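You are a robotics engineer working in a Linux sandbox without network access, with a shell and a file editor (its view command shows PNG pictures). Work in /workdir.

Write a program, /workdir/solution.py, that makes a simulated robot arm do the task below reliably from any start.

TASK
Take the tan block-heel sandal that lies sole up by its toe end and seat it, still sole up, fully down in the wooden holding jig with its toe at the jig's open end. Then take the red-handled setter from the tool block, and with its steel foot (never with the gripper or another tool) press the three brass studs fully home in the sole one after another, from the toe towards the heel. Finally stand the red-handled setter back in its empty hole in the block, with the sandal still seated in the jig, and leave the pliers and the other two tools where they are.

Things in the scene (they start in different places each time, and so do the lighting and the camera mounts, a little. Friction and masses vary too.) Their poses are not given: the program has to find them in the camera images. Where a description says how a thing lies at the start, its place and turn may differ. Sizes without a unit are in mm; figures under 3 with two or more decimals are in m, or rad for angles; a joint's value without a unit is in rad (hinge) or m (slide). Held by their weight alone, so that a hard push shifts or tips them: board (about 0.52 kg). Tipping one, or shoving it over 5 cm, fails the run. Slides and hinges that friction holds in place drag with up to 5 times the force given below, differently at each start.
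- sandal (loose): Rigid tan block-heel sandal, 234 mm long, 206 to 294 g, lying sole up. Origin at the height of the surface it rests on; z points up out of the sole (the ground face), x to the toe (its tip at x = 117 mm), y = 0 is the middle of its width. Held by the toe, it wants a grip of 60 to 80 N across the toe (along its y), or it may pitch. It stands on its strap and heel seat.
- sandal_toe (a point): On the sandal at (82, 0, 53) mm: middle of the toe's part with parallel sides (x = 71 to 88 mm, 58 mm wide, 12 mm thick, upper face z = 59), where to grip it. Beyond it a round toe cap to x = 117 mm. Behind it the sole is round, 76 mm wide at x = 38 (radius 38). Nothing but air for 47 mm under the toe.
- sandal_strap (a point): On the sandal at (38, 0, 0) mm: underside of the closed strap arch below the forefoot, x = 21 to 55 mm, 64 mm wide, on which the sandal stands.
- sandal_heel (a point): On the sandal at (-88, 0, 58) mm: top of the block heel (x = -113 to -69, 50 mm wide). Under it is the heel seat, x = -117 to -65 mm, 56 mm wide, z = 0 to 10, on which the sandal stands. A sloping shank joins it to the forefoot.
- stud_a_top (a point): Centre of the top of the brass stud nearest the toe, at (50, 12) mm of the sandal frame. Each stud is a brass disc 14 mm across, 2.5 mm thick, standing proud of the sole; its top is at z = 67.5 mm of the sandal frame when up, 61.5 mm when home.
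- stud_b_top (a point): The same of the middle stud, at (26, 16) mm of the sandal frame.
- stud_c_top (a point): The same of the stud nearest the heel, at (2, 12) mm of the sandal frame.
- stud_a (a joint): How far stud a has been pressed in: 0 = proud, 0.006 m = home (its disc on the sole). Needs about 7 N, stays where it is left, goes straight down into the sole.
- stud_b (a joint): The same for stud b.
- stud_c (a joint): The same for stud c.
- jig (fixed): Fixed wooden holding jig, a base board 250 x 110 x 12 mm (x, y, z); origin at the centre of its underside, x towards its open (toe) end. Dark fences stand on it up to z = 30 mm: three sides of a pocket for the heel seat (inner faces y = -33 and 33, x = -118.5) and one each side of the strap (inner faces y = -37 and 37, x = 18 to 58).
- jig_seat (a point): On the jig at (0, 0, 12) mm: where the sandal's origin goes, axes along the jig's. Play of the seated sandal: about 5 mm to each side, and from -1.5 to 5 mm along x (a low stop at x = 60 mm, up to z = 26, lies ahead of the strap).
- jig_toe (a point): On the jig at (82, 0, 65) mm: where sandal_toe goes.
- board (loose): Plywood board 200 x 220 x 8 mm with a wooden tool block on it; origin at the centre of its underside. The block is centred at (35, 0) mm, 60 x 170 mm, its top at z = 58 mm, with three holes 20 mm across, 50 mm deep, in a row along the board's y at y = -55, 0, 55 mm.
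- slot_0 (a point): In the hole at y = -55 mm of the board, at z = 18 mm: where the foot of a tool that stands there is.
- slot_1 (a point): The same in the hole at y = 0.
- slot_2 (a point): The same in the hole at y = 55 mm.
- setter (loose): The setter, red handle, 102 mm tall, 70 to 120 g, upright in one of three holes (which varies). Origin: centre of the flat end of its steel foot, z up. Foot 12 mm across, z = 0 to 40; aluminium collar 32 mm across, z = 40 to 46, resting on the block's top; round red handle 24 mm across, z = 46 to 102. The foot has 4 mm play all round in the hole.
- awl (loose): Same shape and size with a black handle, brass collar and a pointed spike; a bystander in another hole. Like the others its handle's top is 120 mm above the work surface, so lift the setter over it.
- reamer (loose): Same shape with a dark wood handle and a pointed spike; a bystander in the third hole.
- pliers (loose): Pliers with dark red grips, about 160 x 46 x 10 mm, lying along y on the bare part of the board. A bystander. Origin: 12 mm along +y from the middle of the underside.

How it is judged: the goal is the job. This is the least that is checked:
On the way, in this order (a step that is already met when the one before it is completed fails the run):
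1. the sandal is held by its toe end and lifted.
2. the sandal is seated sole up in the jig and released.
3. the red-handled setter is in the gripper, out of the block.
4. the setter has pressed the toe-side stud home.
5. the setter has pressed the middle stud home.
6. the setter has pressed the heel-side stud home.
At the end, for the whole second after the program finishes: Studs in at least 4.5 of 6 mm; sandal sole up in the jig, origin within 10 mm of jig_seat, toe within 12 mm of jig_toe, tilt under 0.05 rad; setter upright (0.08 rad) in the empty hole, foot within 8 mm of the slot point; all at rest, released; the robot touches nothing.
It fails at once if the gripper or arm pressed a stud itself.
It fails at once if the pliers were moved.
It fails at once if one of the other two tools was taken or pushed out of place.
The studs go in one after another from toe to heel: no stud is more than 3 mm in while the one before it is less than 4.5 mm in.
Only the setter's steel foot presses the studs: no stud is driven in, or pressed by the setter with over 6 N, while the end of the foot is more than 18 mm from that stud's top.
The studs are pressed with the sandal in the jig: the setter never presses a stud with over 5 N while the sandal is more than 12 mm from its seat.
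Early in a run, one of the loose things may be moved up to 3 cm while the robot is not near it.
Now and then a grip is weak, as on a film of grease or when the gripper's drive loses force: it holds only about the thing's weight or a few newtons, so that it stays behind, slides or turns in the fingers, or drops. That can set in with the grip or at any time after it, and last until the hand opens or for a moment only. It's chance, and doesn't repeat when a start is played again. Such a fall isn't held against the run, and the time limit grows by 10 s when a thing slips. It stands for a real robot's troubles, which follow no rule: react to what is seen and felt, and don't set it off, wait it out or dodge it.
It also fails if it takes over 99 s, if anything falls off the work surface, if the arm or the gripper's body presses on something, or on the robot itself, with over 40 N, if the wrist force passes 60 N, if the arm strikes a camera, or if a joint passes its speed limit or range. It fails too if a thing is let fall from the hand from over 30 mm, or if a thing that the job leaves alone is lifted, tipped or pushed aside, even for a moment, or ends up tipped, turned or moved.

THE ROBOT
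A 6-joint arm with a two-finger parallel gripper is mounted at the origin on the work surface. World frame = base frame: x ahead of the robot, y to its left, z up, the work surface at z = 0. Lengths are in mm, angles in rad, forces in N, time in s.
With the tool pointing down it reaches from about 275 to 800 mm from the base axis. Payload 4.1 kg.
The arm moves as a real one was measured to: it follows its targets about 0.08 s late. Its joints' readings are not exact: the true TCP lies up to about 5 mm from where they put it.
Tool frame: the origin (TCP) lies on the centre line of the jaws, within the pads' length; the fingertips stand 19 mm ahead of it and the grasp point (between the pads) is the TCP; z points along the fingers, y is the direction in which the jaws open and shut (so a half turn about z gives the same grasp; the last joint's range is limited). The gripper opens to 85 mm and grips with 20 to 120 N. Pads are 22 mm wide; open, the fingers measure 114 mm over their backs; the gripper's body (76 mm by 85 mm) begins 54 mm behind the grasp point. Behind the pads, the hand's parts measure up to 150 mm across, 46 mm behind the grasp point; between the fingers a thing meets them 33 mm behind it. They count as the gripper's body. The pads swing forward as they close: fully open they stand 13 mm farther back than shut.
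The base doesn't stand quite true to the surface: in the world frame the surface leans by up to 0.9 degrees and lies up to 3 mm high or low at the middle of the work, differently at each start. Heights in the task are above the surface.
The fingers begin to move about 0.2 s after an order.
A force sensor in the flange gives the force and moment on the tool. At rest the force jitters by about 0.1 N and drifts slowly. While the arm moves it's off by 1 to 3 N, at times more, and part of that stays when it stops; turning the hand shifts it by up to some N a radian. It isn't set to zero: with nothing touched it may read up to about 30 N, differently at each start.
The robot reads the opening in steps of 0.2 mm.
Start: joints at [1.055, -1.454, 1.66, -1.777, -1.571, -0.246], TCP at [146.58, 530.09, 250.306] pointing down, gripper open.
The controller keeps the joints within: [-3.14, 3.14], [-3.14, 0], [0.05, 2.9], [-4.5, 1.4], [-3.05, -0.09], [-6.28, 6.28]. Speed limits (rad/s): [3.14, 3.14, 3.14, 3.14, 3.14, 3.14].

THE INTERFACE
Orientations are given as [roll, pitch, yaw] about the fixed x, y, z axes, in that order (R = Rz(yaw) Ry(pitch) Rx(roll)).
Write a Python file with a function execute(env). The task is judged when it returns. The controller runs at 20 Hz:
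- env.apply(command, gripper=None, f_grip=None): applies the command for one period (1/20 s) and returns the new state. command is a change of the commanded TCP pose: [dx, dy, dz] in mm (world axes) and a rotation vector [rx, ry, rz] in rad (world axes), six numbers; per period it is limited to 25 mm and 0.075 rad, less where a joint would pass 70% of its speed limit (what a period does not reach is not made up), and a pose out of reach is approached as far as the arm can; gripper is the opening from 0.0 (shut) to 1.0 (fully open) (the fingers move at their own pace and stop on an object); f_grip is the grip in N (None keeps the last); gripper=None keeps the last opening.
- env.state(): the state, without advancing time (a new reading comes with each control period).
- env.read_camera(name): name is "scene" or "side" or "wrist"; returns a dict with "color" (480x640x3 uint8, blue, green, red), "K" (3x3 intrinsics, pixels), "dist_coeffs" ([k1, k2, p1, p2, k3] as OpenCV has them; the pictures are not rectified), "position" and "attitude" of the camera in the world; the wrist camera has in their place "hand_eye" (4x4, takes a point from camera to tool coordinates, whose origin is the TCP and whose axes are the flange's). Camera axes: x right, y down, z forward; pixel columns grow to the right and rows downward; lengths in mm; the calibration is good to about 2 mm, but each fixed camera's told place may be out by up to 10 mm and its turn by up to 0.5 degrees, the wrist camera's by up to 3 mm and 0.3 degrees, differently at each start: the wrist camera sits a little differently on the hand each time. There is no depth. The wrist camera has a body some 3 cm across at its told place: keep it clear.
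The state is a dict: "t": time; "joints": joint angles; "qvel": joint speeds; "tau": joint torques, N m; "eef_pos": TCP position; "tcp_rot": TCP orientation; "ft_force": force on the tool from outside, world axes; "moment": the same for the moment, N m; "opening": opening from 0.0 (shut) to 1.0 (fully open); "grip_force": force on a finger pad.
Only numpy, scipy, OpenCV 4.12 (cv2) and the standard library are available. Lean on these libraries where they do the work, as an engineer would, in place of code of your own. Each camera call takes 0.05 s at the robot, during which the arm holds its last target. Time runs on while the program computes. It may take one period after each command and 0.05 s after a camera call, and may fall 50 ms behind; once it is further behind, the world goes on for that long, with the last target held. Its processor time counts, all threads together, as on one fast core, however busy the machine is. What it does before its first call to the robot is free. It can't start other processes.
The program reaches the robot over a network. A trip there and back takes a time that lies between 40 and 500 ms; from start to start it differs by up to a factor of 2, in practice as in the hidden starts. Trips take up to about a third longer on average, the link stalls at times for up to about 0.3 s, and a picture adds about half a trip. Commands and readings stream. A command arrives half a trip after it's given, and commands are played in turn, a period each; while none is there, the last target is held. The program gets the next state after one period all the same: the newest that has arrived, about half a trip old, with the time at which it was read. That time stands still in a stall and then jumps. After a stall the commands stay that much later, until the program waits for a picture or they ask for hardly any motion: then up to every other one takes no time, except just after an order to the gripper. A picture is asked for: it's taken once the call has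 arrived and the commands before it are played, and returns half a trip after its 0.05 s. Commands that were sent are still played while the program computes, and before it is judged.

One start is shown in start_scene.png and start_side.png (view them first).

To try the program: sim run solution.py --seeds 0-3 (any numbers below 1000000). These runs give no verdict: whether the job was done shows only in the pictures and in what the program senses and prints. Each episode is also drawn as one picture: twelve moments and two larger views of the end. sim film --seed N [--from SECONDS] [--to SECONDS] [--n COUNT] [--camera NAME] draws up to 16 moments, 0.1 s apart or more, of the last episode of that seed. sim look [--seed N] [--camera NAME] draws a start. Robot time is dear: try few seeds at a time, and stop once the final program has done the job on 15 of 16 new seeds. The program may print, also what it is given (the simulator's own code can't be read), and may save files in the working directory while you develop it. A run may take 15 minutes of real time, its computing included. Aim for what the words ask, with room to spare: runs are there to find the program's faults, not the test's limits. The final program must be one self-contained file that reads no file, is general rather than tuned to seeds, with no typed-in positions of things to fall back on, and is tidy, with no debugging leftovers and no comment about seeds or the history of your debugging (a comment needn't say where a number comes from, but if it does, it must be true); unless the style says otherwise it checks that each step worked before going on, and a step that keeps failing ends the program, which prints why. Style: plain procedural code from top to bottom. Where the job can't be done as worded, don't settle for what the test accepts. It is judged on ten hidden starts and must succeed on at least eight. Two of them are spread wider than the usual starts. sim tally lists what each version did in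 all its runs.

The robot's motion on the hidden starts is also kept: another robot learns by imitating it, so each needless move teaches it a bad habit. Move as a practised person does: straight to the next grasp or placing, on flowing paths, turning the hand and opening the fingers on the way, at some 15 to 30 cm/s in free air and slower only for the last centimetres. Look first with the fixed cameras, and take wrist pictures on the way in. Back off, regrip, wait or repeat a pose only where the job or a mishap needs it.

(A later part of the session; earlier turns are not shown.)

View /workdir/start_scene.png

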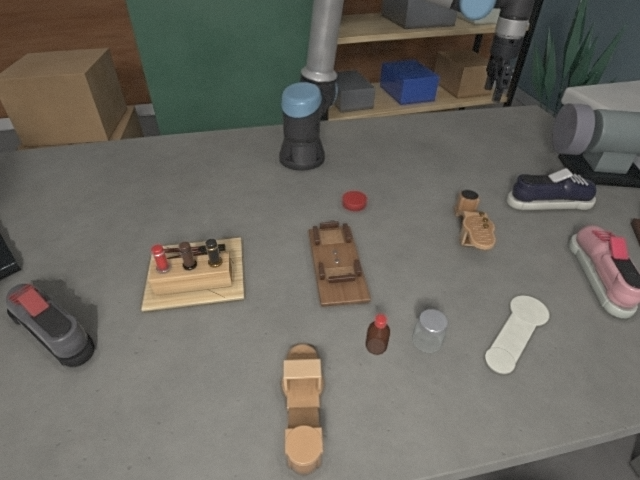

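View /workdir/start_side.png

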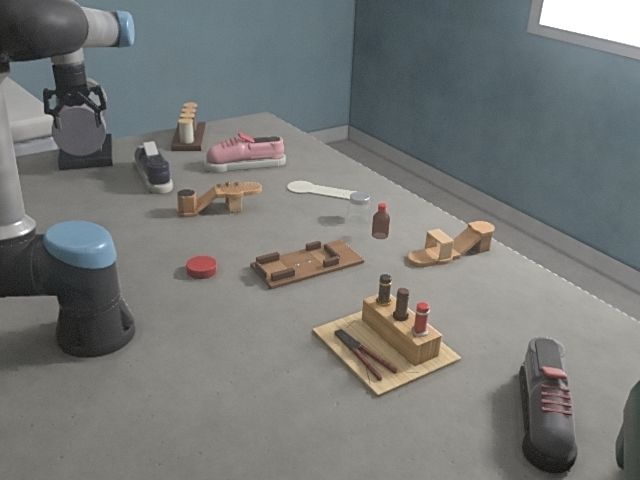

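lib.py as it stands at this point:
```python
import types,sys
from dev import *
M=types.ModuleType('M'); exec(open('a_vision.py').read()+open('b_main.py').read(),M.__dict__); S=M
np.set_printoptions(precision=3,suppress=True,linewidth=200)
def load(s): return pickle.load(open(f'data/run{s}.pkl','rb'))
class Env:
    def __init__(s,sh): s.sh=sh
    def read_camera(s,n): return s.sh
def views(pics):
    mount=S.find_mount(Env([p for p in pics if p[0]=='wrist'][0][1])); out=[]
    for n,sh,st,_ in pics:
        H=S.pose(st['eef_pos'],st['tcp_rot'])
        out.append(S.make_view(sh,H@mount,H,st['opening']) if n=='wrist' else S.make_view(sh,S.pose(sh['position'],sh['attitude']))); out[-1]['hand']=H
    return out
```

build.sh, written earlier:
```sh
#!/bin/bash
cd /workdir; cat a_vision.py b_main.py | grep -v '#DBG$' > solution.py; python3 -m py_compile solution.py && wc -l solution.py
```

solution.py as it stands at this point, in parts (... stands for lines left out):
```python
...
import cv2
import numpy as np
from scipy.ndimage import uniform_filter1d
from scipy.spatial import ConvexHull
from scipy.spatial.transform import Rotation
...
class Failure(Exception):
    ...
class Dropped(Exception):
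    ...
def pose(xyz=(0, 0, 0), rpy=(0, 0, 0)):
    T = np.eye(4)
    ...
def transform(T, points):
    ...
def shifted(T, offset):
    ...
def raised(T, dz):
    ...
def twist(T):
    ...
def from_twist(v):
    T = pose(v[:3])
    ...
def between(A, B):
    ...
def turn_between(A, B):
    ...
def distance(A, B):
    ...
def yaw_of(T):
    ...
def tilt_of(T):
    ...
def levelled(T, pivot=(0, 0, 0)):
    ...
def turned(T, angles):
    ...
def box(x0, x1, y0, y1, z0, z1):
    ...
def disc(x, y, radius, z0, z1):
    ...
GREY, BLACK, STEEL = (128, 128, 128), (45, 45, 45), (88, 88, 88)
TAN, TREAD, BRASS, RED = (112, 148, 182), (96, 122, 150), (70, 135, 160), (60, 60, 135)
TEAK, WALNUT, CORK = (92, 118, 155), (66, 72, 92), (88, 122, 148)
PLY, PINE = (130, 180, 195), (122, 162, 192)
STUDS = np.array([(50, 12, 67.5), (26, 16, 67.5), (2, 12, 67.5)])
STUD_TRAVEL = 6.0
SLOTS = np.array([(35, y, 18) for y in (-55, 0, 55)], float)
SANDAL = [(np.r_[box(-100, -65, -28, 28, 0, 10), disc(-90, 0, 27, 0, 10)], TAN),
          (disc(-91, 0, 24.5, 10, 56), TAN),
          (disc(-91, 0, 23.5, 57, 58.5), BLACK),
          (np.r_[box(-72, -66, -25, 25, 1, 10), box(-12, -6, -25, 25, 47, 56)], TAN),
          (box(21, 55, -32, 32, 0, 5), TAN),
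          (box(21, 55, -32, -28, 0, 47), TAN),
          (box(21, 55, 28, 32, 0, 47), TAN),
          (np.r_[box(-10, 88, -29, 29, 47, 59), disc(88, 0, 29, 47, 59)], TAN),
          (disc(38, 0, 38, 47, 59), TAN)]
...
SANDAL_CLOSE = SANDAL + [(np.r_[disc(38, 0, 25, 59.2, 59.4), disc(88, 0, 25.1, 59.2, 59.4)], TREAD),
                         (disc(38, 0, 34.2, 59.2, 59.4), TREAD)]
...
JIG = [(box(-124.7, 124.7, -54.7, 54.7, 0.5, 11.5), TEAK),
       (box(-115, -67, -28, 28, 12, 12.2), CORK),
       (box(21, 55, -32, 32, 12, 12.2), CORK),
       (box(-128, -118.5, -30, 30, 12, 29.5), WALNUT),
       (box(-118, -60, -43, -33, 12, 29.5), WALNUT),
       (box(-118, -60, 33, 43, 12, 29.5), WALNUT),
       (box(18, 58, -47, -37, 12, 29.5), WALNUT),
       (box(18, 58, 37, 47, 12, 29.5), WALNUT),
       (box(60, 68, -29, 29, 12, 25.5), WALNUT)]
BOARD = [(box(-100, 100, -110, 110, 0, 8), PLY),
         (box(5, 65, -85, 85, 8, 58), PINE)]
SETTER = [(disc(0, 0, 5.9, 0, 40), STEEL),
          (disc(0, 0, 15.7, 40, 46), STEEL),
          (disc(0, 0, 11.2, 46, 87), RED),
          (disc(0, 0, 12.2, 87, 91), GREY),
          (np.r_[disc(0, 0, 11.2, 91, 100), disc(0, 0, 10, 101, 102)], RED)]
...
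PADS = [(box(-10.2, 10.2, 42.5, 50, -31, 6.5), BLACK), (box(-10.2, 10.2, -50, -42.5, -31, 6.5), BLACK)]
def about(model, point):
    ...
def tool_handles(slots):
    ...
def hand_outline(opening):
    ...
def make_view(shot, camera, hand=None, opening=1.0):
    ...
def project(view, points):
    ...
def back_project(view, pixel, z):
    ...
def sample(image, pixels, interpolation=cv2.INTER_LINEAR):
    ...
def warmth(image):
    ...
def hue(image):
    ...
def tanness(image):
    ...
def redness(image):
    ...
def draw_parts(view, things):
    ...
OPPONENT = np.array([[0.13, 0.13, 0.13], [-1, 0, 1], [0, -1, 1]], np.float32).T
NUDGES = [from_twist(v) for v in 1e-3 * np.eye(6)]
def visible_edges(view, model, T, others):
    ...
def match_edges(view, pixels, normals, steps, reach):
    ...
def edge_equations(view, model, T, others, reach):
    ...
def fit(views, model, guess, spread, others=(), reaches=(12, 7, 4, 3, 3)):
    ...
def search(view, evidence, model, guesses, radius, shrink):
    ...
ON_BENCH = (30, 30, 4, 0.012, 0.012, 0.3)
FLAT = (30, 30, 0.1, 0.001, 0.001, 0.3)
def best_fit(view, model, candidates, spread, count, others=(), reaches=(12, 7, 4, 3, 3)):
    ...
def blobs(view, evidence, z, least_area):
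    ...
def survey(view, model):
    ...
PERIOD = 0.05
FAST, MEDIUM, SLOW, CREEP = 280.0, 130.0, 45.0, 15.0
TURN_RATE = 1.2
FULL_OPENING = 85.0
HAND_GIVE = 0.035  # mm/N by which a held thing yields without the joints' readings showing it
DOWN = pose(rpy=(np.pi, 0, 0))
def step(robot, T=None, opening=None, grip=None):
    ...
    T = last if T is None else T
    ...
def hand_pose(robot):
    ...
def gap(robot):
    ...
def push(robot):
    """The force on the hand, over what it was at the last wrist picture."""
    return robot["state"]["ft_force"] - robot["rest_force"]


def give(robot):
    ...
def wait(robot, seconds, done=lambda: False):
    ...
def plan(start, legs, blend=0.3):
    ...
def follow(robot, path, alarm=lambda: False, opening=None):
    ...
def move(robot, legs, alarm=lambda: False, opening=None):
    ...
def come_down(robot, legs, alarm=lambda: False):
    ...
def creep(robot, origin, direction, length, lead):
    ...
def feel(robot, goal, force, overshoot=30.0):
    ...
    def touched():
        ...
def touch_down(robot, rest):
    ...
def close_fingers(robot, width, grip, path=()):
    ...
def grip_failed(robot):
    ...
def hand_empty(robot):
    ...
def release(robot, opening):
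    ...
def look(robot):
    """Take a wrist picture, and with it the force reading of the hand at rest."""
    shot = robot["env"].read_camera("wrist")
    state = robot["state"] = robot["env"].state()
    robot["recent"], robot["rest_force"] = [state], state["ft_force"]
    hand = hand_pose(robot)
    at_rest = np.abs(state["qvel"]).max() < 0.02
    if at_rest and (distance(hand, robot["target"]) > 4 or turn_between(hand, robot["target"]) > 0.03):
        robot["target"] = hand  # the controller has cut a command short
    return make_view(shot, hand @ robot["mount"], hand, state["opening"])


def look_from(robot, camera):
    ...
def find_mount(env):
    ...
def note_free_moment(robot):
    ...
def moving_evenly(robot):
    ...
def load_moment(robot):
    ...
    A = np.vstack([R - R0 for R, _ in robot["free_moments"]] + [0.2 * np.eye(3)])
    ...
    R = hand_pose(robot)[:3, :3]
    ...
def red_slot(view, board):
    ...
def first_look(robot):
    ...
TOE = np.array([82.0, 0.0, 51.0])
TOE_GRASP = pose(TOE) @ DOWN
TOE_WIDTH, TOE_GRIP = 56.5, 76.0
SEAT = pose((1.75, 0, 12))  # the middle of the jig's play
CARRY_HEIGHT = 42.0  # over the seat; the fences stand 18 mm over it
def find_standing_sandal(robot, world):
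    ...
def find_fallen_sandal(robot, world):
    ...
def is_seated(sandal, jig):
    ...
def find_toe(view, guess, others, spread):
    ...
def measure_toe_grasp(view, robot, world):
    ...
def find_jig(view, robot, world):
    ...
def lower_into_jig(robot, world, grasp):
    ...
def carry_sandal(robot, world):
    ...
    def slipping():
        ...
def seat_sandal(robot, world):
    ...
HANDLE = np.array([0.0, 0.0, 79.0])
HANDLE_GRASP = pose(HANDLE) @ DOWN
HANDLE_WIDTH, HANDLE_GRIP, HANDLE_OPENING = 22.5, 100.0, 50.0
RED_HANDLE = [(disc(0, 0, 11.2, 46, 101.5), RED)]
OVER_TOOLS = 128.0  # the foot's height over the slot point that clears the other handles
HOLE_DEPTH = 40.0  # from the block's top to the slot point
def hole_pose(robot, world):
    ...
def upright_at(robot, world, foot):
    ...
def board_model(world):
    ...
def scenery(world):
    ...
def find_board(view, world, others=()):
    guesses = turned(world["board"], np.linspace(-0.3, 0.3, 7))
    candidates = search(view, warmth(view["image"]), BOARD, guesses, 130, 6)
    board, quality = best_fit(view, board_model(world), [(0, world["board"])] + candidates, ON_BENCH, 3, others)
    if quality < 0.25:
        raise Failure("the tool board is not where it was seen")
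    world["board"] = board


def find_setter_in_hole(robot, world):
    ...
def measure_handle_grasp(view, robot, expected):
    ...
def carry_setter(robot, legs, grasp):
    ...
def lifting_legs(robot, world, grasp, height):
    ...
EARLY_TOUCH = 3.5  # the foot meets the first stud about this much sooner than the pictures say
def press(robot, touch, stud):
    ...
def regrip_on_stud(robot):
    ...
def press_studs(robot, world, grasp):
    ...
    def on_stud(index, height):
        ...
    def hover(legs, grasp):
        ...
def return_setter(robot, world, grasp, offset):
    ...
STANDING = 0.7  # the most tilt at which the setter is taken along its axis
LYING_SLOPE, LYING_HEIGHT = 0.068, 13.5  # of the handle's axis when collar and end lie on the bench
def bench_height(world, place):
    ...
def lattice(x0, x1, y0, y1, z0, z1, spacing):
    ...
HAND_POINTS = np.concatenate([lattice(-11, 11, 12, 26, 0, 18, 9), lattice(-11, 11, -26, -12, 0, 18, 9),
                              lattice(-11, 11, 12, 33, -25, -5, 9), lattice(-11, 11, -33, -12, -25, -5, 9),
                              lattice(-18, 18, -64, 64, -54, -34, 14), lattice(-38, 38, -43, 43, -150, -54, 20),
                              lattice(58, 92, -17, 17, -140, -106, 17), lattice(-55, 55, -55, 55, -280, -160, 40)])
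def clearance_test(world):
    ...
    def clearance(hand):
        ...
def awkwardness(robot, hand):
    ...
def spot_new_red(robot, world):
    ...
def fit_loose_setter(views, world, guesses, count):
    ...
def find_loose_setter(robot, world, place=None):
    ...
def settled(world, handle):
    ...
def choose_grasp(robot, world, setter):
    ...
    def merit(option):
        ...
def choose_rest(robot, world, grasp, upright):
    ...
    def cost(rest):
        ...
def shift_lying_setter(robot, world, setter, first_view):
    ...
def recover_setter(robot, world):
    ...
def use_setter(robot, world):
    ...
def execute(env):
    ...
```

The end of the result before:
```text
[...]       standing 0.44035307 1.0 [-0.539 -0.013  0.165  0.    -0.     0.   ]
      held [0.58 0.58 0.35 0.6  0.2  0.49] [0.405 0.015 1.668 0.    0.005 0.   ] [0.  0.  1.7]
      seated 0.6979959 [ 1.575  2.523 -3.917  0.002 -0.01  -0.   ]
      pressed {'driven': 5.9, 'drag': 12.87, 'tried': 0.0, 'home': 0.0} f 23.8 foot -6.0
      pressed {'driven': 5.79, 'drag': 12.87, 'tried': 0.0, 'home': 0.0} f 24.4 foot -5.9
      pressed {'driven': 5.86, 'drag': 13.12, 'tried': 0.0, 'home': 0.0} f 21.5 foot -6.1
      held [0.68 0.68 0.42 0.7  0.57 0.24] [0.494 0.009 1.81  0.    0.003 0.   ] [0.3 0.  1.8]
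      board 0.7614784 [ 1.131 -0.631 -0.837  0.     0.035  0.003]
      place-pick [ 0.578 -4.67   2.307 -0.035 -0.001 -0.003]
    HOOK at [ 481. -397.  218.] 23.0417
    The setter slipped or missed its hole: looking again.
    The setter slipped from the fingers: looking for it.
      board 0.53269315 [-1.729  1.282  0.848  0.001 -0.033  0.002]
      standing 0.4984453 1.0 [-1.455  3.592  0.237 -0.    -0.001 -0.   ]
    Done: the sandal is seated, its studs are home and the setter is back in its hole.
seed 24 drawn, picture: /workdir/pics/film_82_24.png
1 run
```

```bash
cd /workdir; cat > t28.py <<'E'
from lib import *
import io,contextlib
R={}
for s in (0,1,3,5,8,9,10,11,12,16,17,18,19,20,23,24):
    pics,log,fits=load(s)
    with contextlib.redirect_stdout(io.StringIO()): V=views(pics)
    B={}
    for f in fits:
        if len(f[3])==4 and f[0]>2 and (f[0] not in B or f[7]>B[f[0]][7]): B[f[0]]=f
    ks=sorted(B); m=B[ks[0]][3]
    ys={round(float(p[0][:,1].mean())) for p in m[2:]}; y=({-55,0,55}-ys).pop()
    out='%2d'%s
    for sp in (0.012,0.003,0.0005):
        T=S.levelled(B[ks[0]][6]); P=[]
        for k in ks:
            T,q=S.fit([V[k]],m,T,(30,30,4,sp,sp,.3),B[k][5]); P.append(S.transform(T,(35,y,58)))
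            if k==ks[0]: t0=S.tilt_of(T)
        d=P[-2]-P[0]; R.setdefault(sp,[]).append(np.abs(d))
        out+=' | tilt %.3f %.3f d %5.1f %5.1f %5.1f q%.2f'%(t0,S.tilt_of(T),*d,q)
    print(out)
for k,v in R.items(): print(k,np.mean(v,0),np.max(v,0))
E
python3 t28.py
```

```text
 0 | tilt 0.005 0.006 d   0.1   0.7   0.1 q0.78 | tilt 0.003 0.005 d   0.2   0.7   0.2 q0.78 | tilt 0.000 0.000 d   0.1   0.9   0.1 q0.78
Traceback (most recent call last):
  File "/workdir/t28.py", line 18, in <module>
    d=P[-2]-P[0]; R.setdefault(sp,[]).append(np.abs(d))
      ~^^^^
IndexError: list index out of range
```

```bash
cd /workdir; sed -i 's/    ks=sorted(B); m=/    if len(B)<3: continue\n    ks=sorted(B); m=/' t28.py; python3 t28.py
```

```text
 0 | tilt 0.005 0.006 d   0.1   0.7   0.1 q0.78 | tilt 0.003 0.005 d   0.2   0.7   0.2 q0.78 | tilt 0.000 0.000 d   0.1   0.9   0.1 q0.78
 3 | tilt 0.027 0.032 d   0.2  -0.3   1.2 q0.60 | tilt 0.001 0.004 d   0.7  -0.2   0.5 q0.51 | tilt 0.000 0.000 d   0.6  -0.0   0.5 q0.49
 5 | tilt 0.006 0.009 d   0.0  -0.4   1.2 q0.53 | tilt 0.002 0.003 d   0.4  -0.2   0.8 q0.51 | tilt 0.000 0.000 d   0.5  -0.2   0.7 q0.51
 8 | tilt 0.002 0.003 d  -0.0   0.1   0.7 q0.70 | tilt 0.001 0.003 d   0.1   0.1  -0.1 q0.70 | tilt 0.000 0.000 d   0.2   0.2  -0.7 q0.68
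 9 | tilt 0.013 0.014 d  -0.1   0.5   0.5 q0.69 | tilt 0.005 0.011 d   0.2   0.6  -0.0 q0.68 | tilt 0.000 0.000 d   0.2   0.5  -0.1 q0.63
10 | tilt 0.002 0.003 d   0.8  -1.1  -0.4 q0.49 | tilt 0.001 0.001 d   0.5  -0.3  -0.0 q0.49 | tilt 0.000 0.000 d   0.4  -0.3  -0.0 q0.49
11 | tilt 0.012 0.013 d   0.1   0.3   0.6 q0.67 | tilt 0.006 0.009 d   0.3  -0.0   0.7 q0.64 | tilt 0.000 0.000 d   0.9  -0.2   1.3 q0.58
12 | tilt 0.017 0.018 d   0.8  -1.7   0.9 q0.66 | tilt 0.008 0.014 d   0.7  -0.8   0.7 q0.65 | tilt 0.000 0.000 d   1.0  -1.0   0.7 q0.55
16 | tilt 0.005 0.009 d   0.5   0.5   0.2 q0.58 | tilt 0.001 0.003 d   0.5   0.3   0.2 q0.59 | tilt 0.000 0.000 d   0.5   0.3   0.2 q0.59
17 | tilt 0.015 0.020 d   0.2  -0.6   0.8 q0.59 | tilt 0.003 0.006 d   0.2  -0.6   0.7 q0.60 | tilt 0.000 0.000 d   0.5  -0.7   1.1 q0.57
18 | tilt 0.014 0.017 d   0.5   0.3   0.3 q0.48 | tilt 0.000 0.001 d   0.4   0.3   0.3 q0.45 | tilt 0.000 0.000 d   0.4   0.3   0.3 q0.45
19 | tilt 0.019 0.019 d   0.3   0.2   1.3 q0.77 | tilt 0.007 0.015 d   0.5  -0.5  -0.0 q0.75 | tilt 0.000 0.000 d   0.5  -0.2   0.2 q0.58
20 | tilt 0.018 0.023 d  -0.7   0.2   0.9 q0.60 | tilt 0.006 0.012 d   0.1   0.2   0.4 q0.55 | tilt 0.000 0.000 d   0.1   0.2   0.2 q0.50
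23 | tilt 0.013 0.012 d   0.5   0.2   0.4 q0.62 | tilt 0.007 0.010 d   0.4   0.2   0.6 q0.62 | tilt 0.000 0.000 d   0.5  -0.1   0.5 q0.53
24 | tilt 0.015 0.014 d   3.3  -0.6  -2.1 q0.53 | tilt 0.003 0.005 d   0.6  -0.7   0.3 q0.50 | tilt 0.000 0.000 d   0.6  -0.7   0.4 q0.49
0.012 [0.535 0.508 0.77 ] [3.265 1.693 2.062]
0.003 [0.376 0.401 0.372] [0.719 0.821 0.823]
0.0005 [0.471 0.385 0.454] [0.96  0.957 1.258]
```

```bash
cd /workdir; python3 - <<'E'
s=open('b_main.py').read()
a='''    board, quality = best_fit(view, board_model(world), [(0, world["board"])] + candidates, ON_BENCH, 3, others)
'''
assert a in s
s=s.replace(a,'''    board, quality = best_fit(view, board_model(world), [(0, world["board"])] + candidates,
                              (30, 30, 4, 0.003, 0.003, 0.3), 3, others)
''')
open('b_main.py','w').write(s)
E
cat > t29.py <<'E'
from lib import *
import io,contextlib
class Mock:
    def __init__(s,r,drag,top,lag,soft,rng,stall):
        s.z=103.;s.q=[s.z+0.75*i for i in range(lag,0,-1)];s.d=0;s.drag=drag;s.top=top;s.t=0;s.r=r;s.arm=.077*(r/556)**2*soft;s.peak=0;s.rng=rng;s.stall=stall;s.st=None
    def apply(s,c,g=None,f=None):
        s.z+=c[2];s.q.append(s.z);z=s.q.pop(0);s.t+=.05;k=s.arm+.035
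        F=max((s.top-s.d-z)/k,0)
        if F>s.drag: s.d=min(6,s.top-z-s.drag*k);F=(s.top-s.d-z)/k
        s.peak=max(s.peak,F)
        st={'t':s.t,'eef_pos':np.array([s.r,0,z+F*s.arm]),'ft_force':np.array([0,0,F+s.rng.normal(0,.4)]),'opening':22/85,'grip_force':98}
        if s.st is None or not s.stall<s.t<s.stall+.3: s.st=st
        return s.st
rng=np.random.default_rng(0)
for drag in (7,13,20,28,35):
  for r in (400,550,700):
    res=[]
    for n in range(150):
        e=Mock(r,drag,100+rng.uniform(-2,2),rng.integers(5,10),rng.uniform(.85,1.15),rng,rng.uniform(0,1.5) if n%3==0 else 99)
        rb={'env':e,'target':S.pose((r,0,103)),'recent':[],'rest_force':np.zeros(3),'held':(22.5,100)}; rb['state']=e.apply(np.zeros(6))
        with contextlib.redirect_stdout(io.StringIO()): out=S.press(rb,100.,{'driven':0.,'drag':7.,'tried':False})
        t=e.t
        for _ in range(10): e.apply(np.array([0,0,1.]))
        res.append((out is None,e.d,e.peak,t))
    res=np.array(res); print(drag,r,'none',res[:,0].sum(),'short',(res[:,1]<5.5).sum(),'min d %.1f peak mean %.0f max %.0f t %.1f max %.1f'%(res[:,1].min(),res[:,2].mean(),res[:,2].max(),res[:,3].mean(),res[:,3].max()))
E
python3 t29.py
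```

```text
7 400 none 0.0 short 0 min d 6.0 peak mean 24 max 35 t 1.2 max 2.2
7 550 none 0.0 short 0 min d 6.0 peak mean 22 max 42 t 1.2 max 2.4
7 700 none 0.0 short 0 min d 6.0 peak mean 21 max 37 t 1.3 max 2.0
13 400 none 0.0 short 0 min d 6.0 peak mean 27 max 38 t 1.2 max 2.2
13 550 none 0.0 short 0 min d 6.0 peak mean 26 max 44 t 1.3 max 2.2
13 700 none 0.0 short 0 min d 6.0 peak mean 26 max 43 t 1.4 max 2.1
20 400 none 0.0 short 0 min d 6.0 peak mean 33 max 39 t 2.0 max 2.8
20 550 none 0.0 short 0 min d 6.0 peak mean 33 max 38 t 1.8 max 2.4
20 700 none 0.0 short 0 min d 6.0 peak mean 33 max 42 t 1.7 max 2.4
28 400 none 0.0 short 0 min d 6.0 peak mean 38 max 44 t 2.9 max 4.9
28 550 none 0.0 short 0 min d 6.0 peak mean 40 max 46 t 2.6 max 4.4
28 700 none 0.0 short 0 min d 6.0 peak mean 41 max 46 t 2.5 max 4.5
35 400 none 0.0 short 0 min d 6.0 peak mean 40 max 44 t 5.5 max 15.8
35 550 none 0.0 short 0 min d 6.0 peak mean 41 max 45 t 4.8 max 12.0
35 700 none 0.0 short 0 min d 6.0 peak mean 42 max 49 t 4.7 max 14.0
```

```bash
cd /workdir; ./build.sh; awk 'length>118{print FILENAME":"FNR": "$0}' solution.py; python3 -m pyflakes solution.py 2>&1 | head; python3 - <<'E'
import re,ast
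s=open('solution.py').read()
t=ast.parse(s)
names=[n.name for n in t.body if isinstance(n,(ast.FunctionDef,ast.ClassDef))]+[x.id for n in t.body if isinstance(n,ast.Assign) for tt in n.targets for x in ast.walk(tt) if isinstance(x,ast.Name)]
print([n for n in names if len(re.findall(r'\b'+n+r'\b',s))<2])
from lib import *
pics,log,_=load(24)
t=np.array([l[2]['t'] for l in log]);P=np.array([l[2]['eef_pos'] for l in log])
im=np.full((600,1600,3),255,np.uint8)
tt=np.arange(0,t[-1],.05);Q=np.array([np.interp(tt,t,P[:,i]) for i in range(3)]).T;v=np.linalg.norm(np.gradient(Q,.05,axis=0),axis=1)
for y,c in ((v*1.5,(0,0,200)),(Q[:,2]*2,(200,0,0))): cv2.polylines(im,[np.c_[tt*58,590-y].astype(np.int32)],False,c,1)
for p in pics: cv2.line(im,(int(p[2]['t']*58),0),(int(p[2]['t']*58),30),(0,150,0),2)
for k in range(28): cv2.putText(im,str(k),(k*58,598),0,.4,(0,0,0))
cv2.imwrite('v.png',im)
E
```

View /workdir/v.png

```text
1251 solution.py
solution.py:582:     speeds = [(b["eef_pos"] - a["eef_pos"])[:2] / (b["t"] - a["t"]) for a, b in zip(states, states[1:]) if b["t"] > a["t"]]
solution.py:694:     sandal, quality = find_toe(view, hand @ np.linalg.inv(TOE_GRASP), [(JIG, world["jig"])], (4, 2, 4, 0.01, 0.1, 0.03))
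solution.py:755:     move(robot, [(raised(put_down, max(robot["target"][2, 3] - put_down[2, 3], 0)), MEDIUM)], lambda: hand_empty(robot))
solution.py:775:             sandal, quality = find_toe(look(robot), world["sandal"], [(JIG, world["jig"])], (4, 4, 4, 0.02, 0.04, 0.03))
solution.py:926:     if not close_fingers(robot, HANDLE_WIDTH, HANDLE_GRIP, plan(robot["target"], [(setter @ HANDLE_GRASP, SLOW)], 0.2)):
solution.py:1009:     return np.average([T[2, 3] for T in things], weights=[1 / (np.linalg.norm(T[:2, 3] - place) + 30) for T in things])
solution.py:1101:         if tilt_of(setter) < STANDING or (last is not None and np.hypot(*(project(view, place) - project(view, last))) < 5):
['execute']
```

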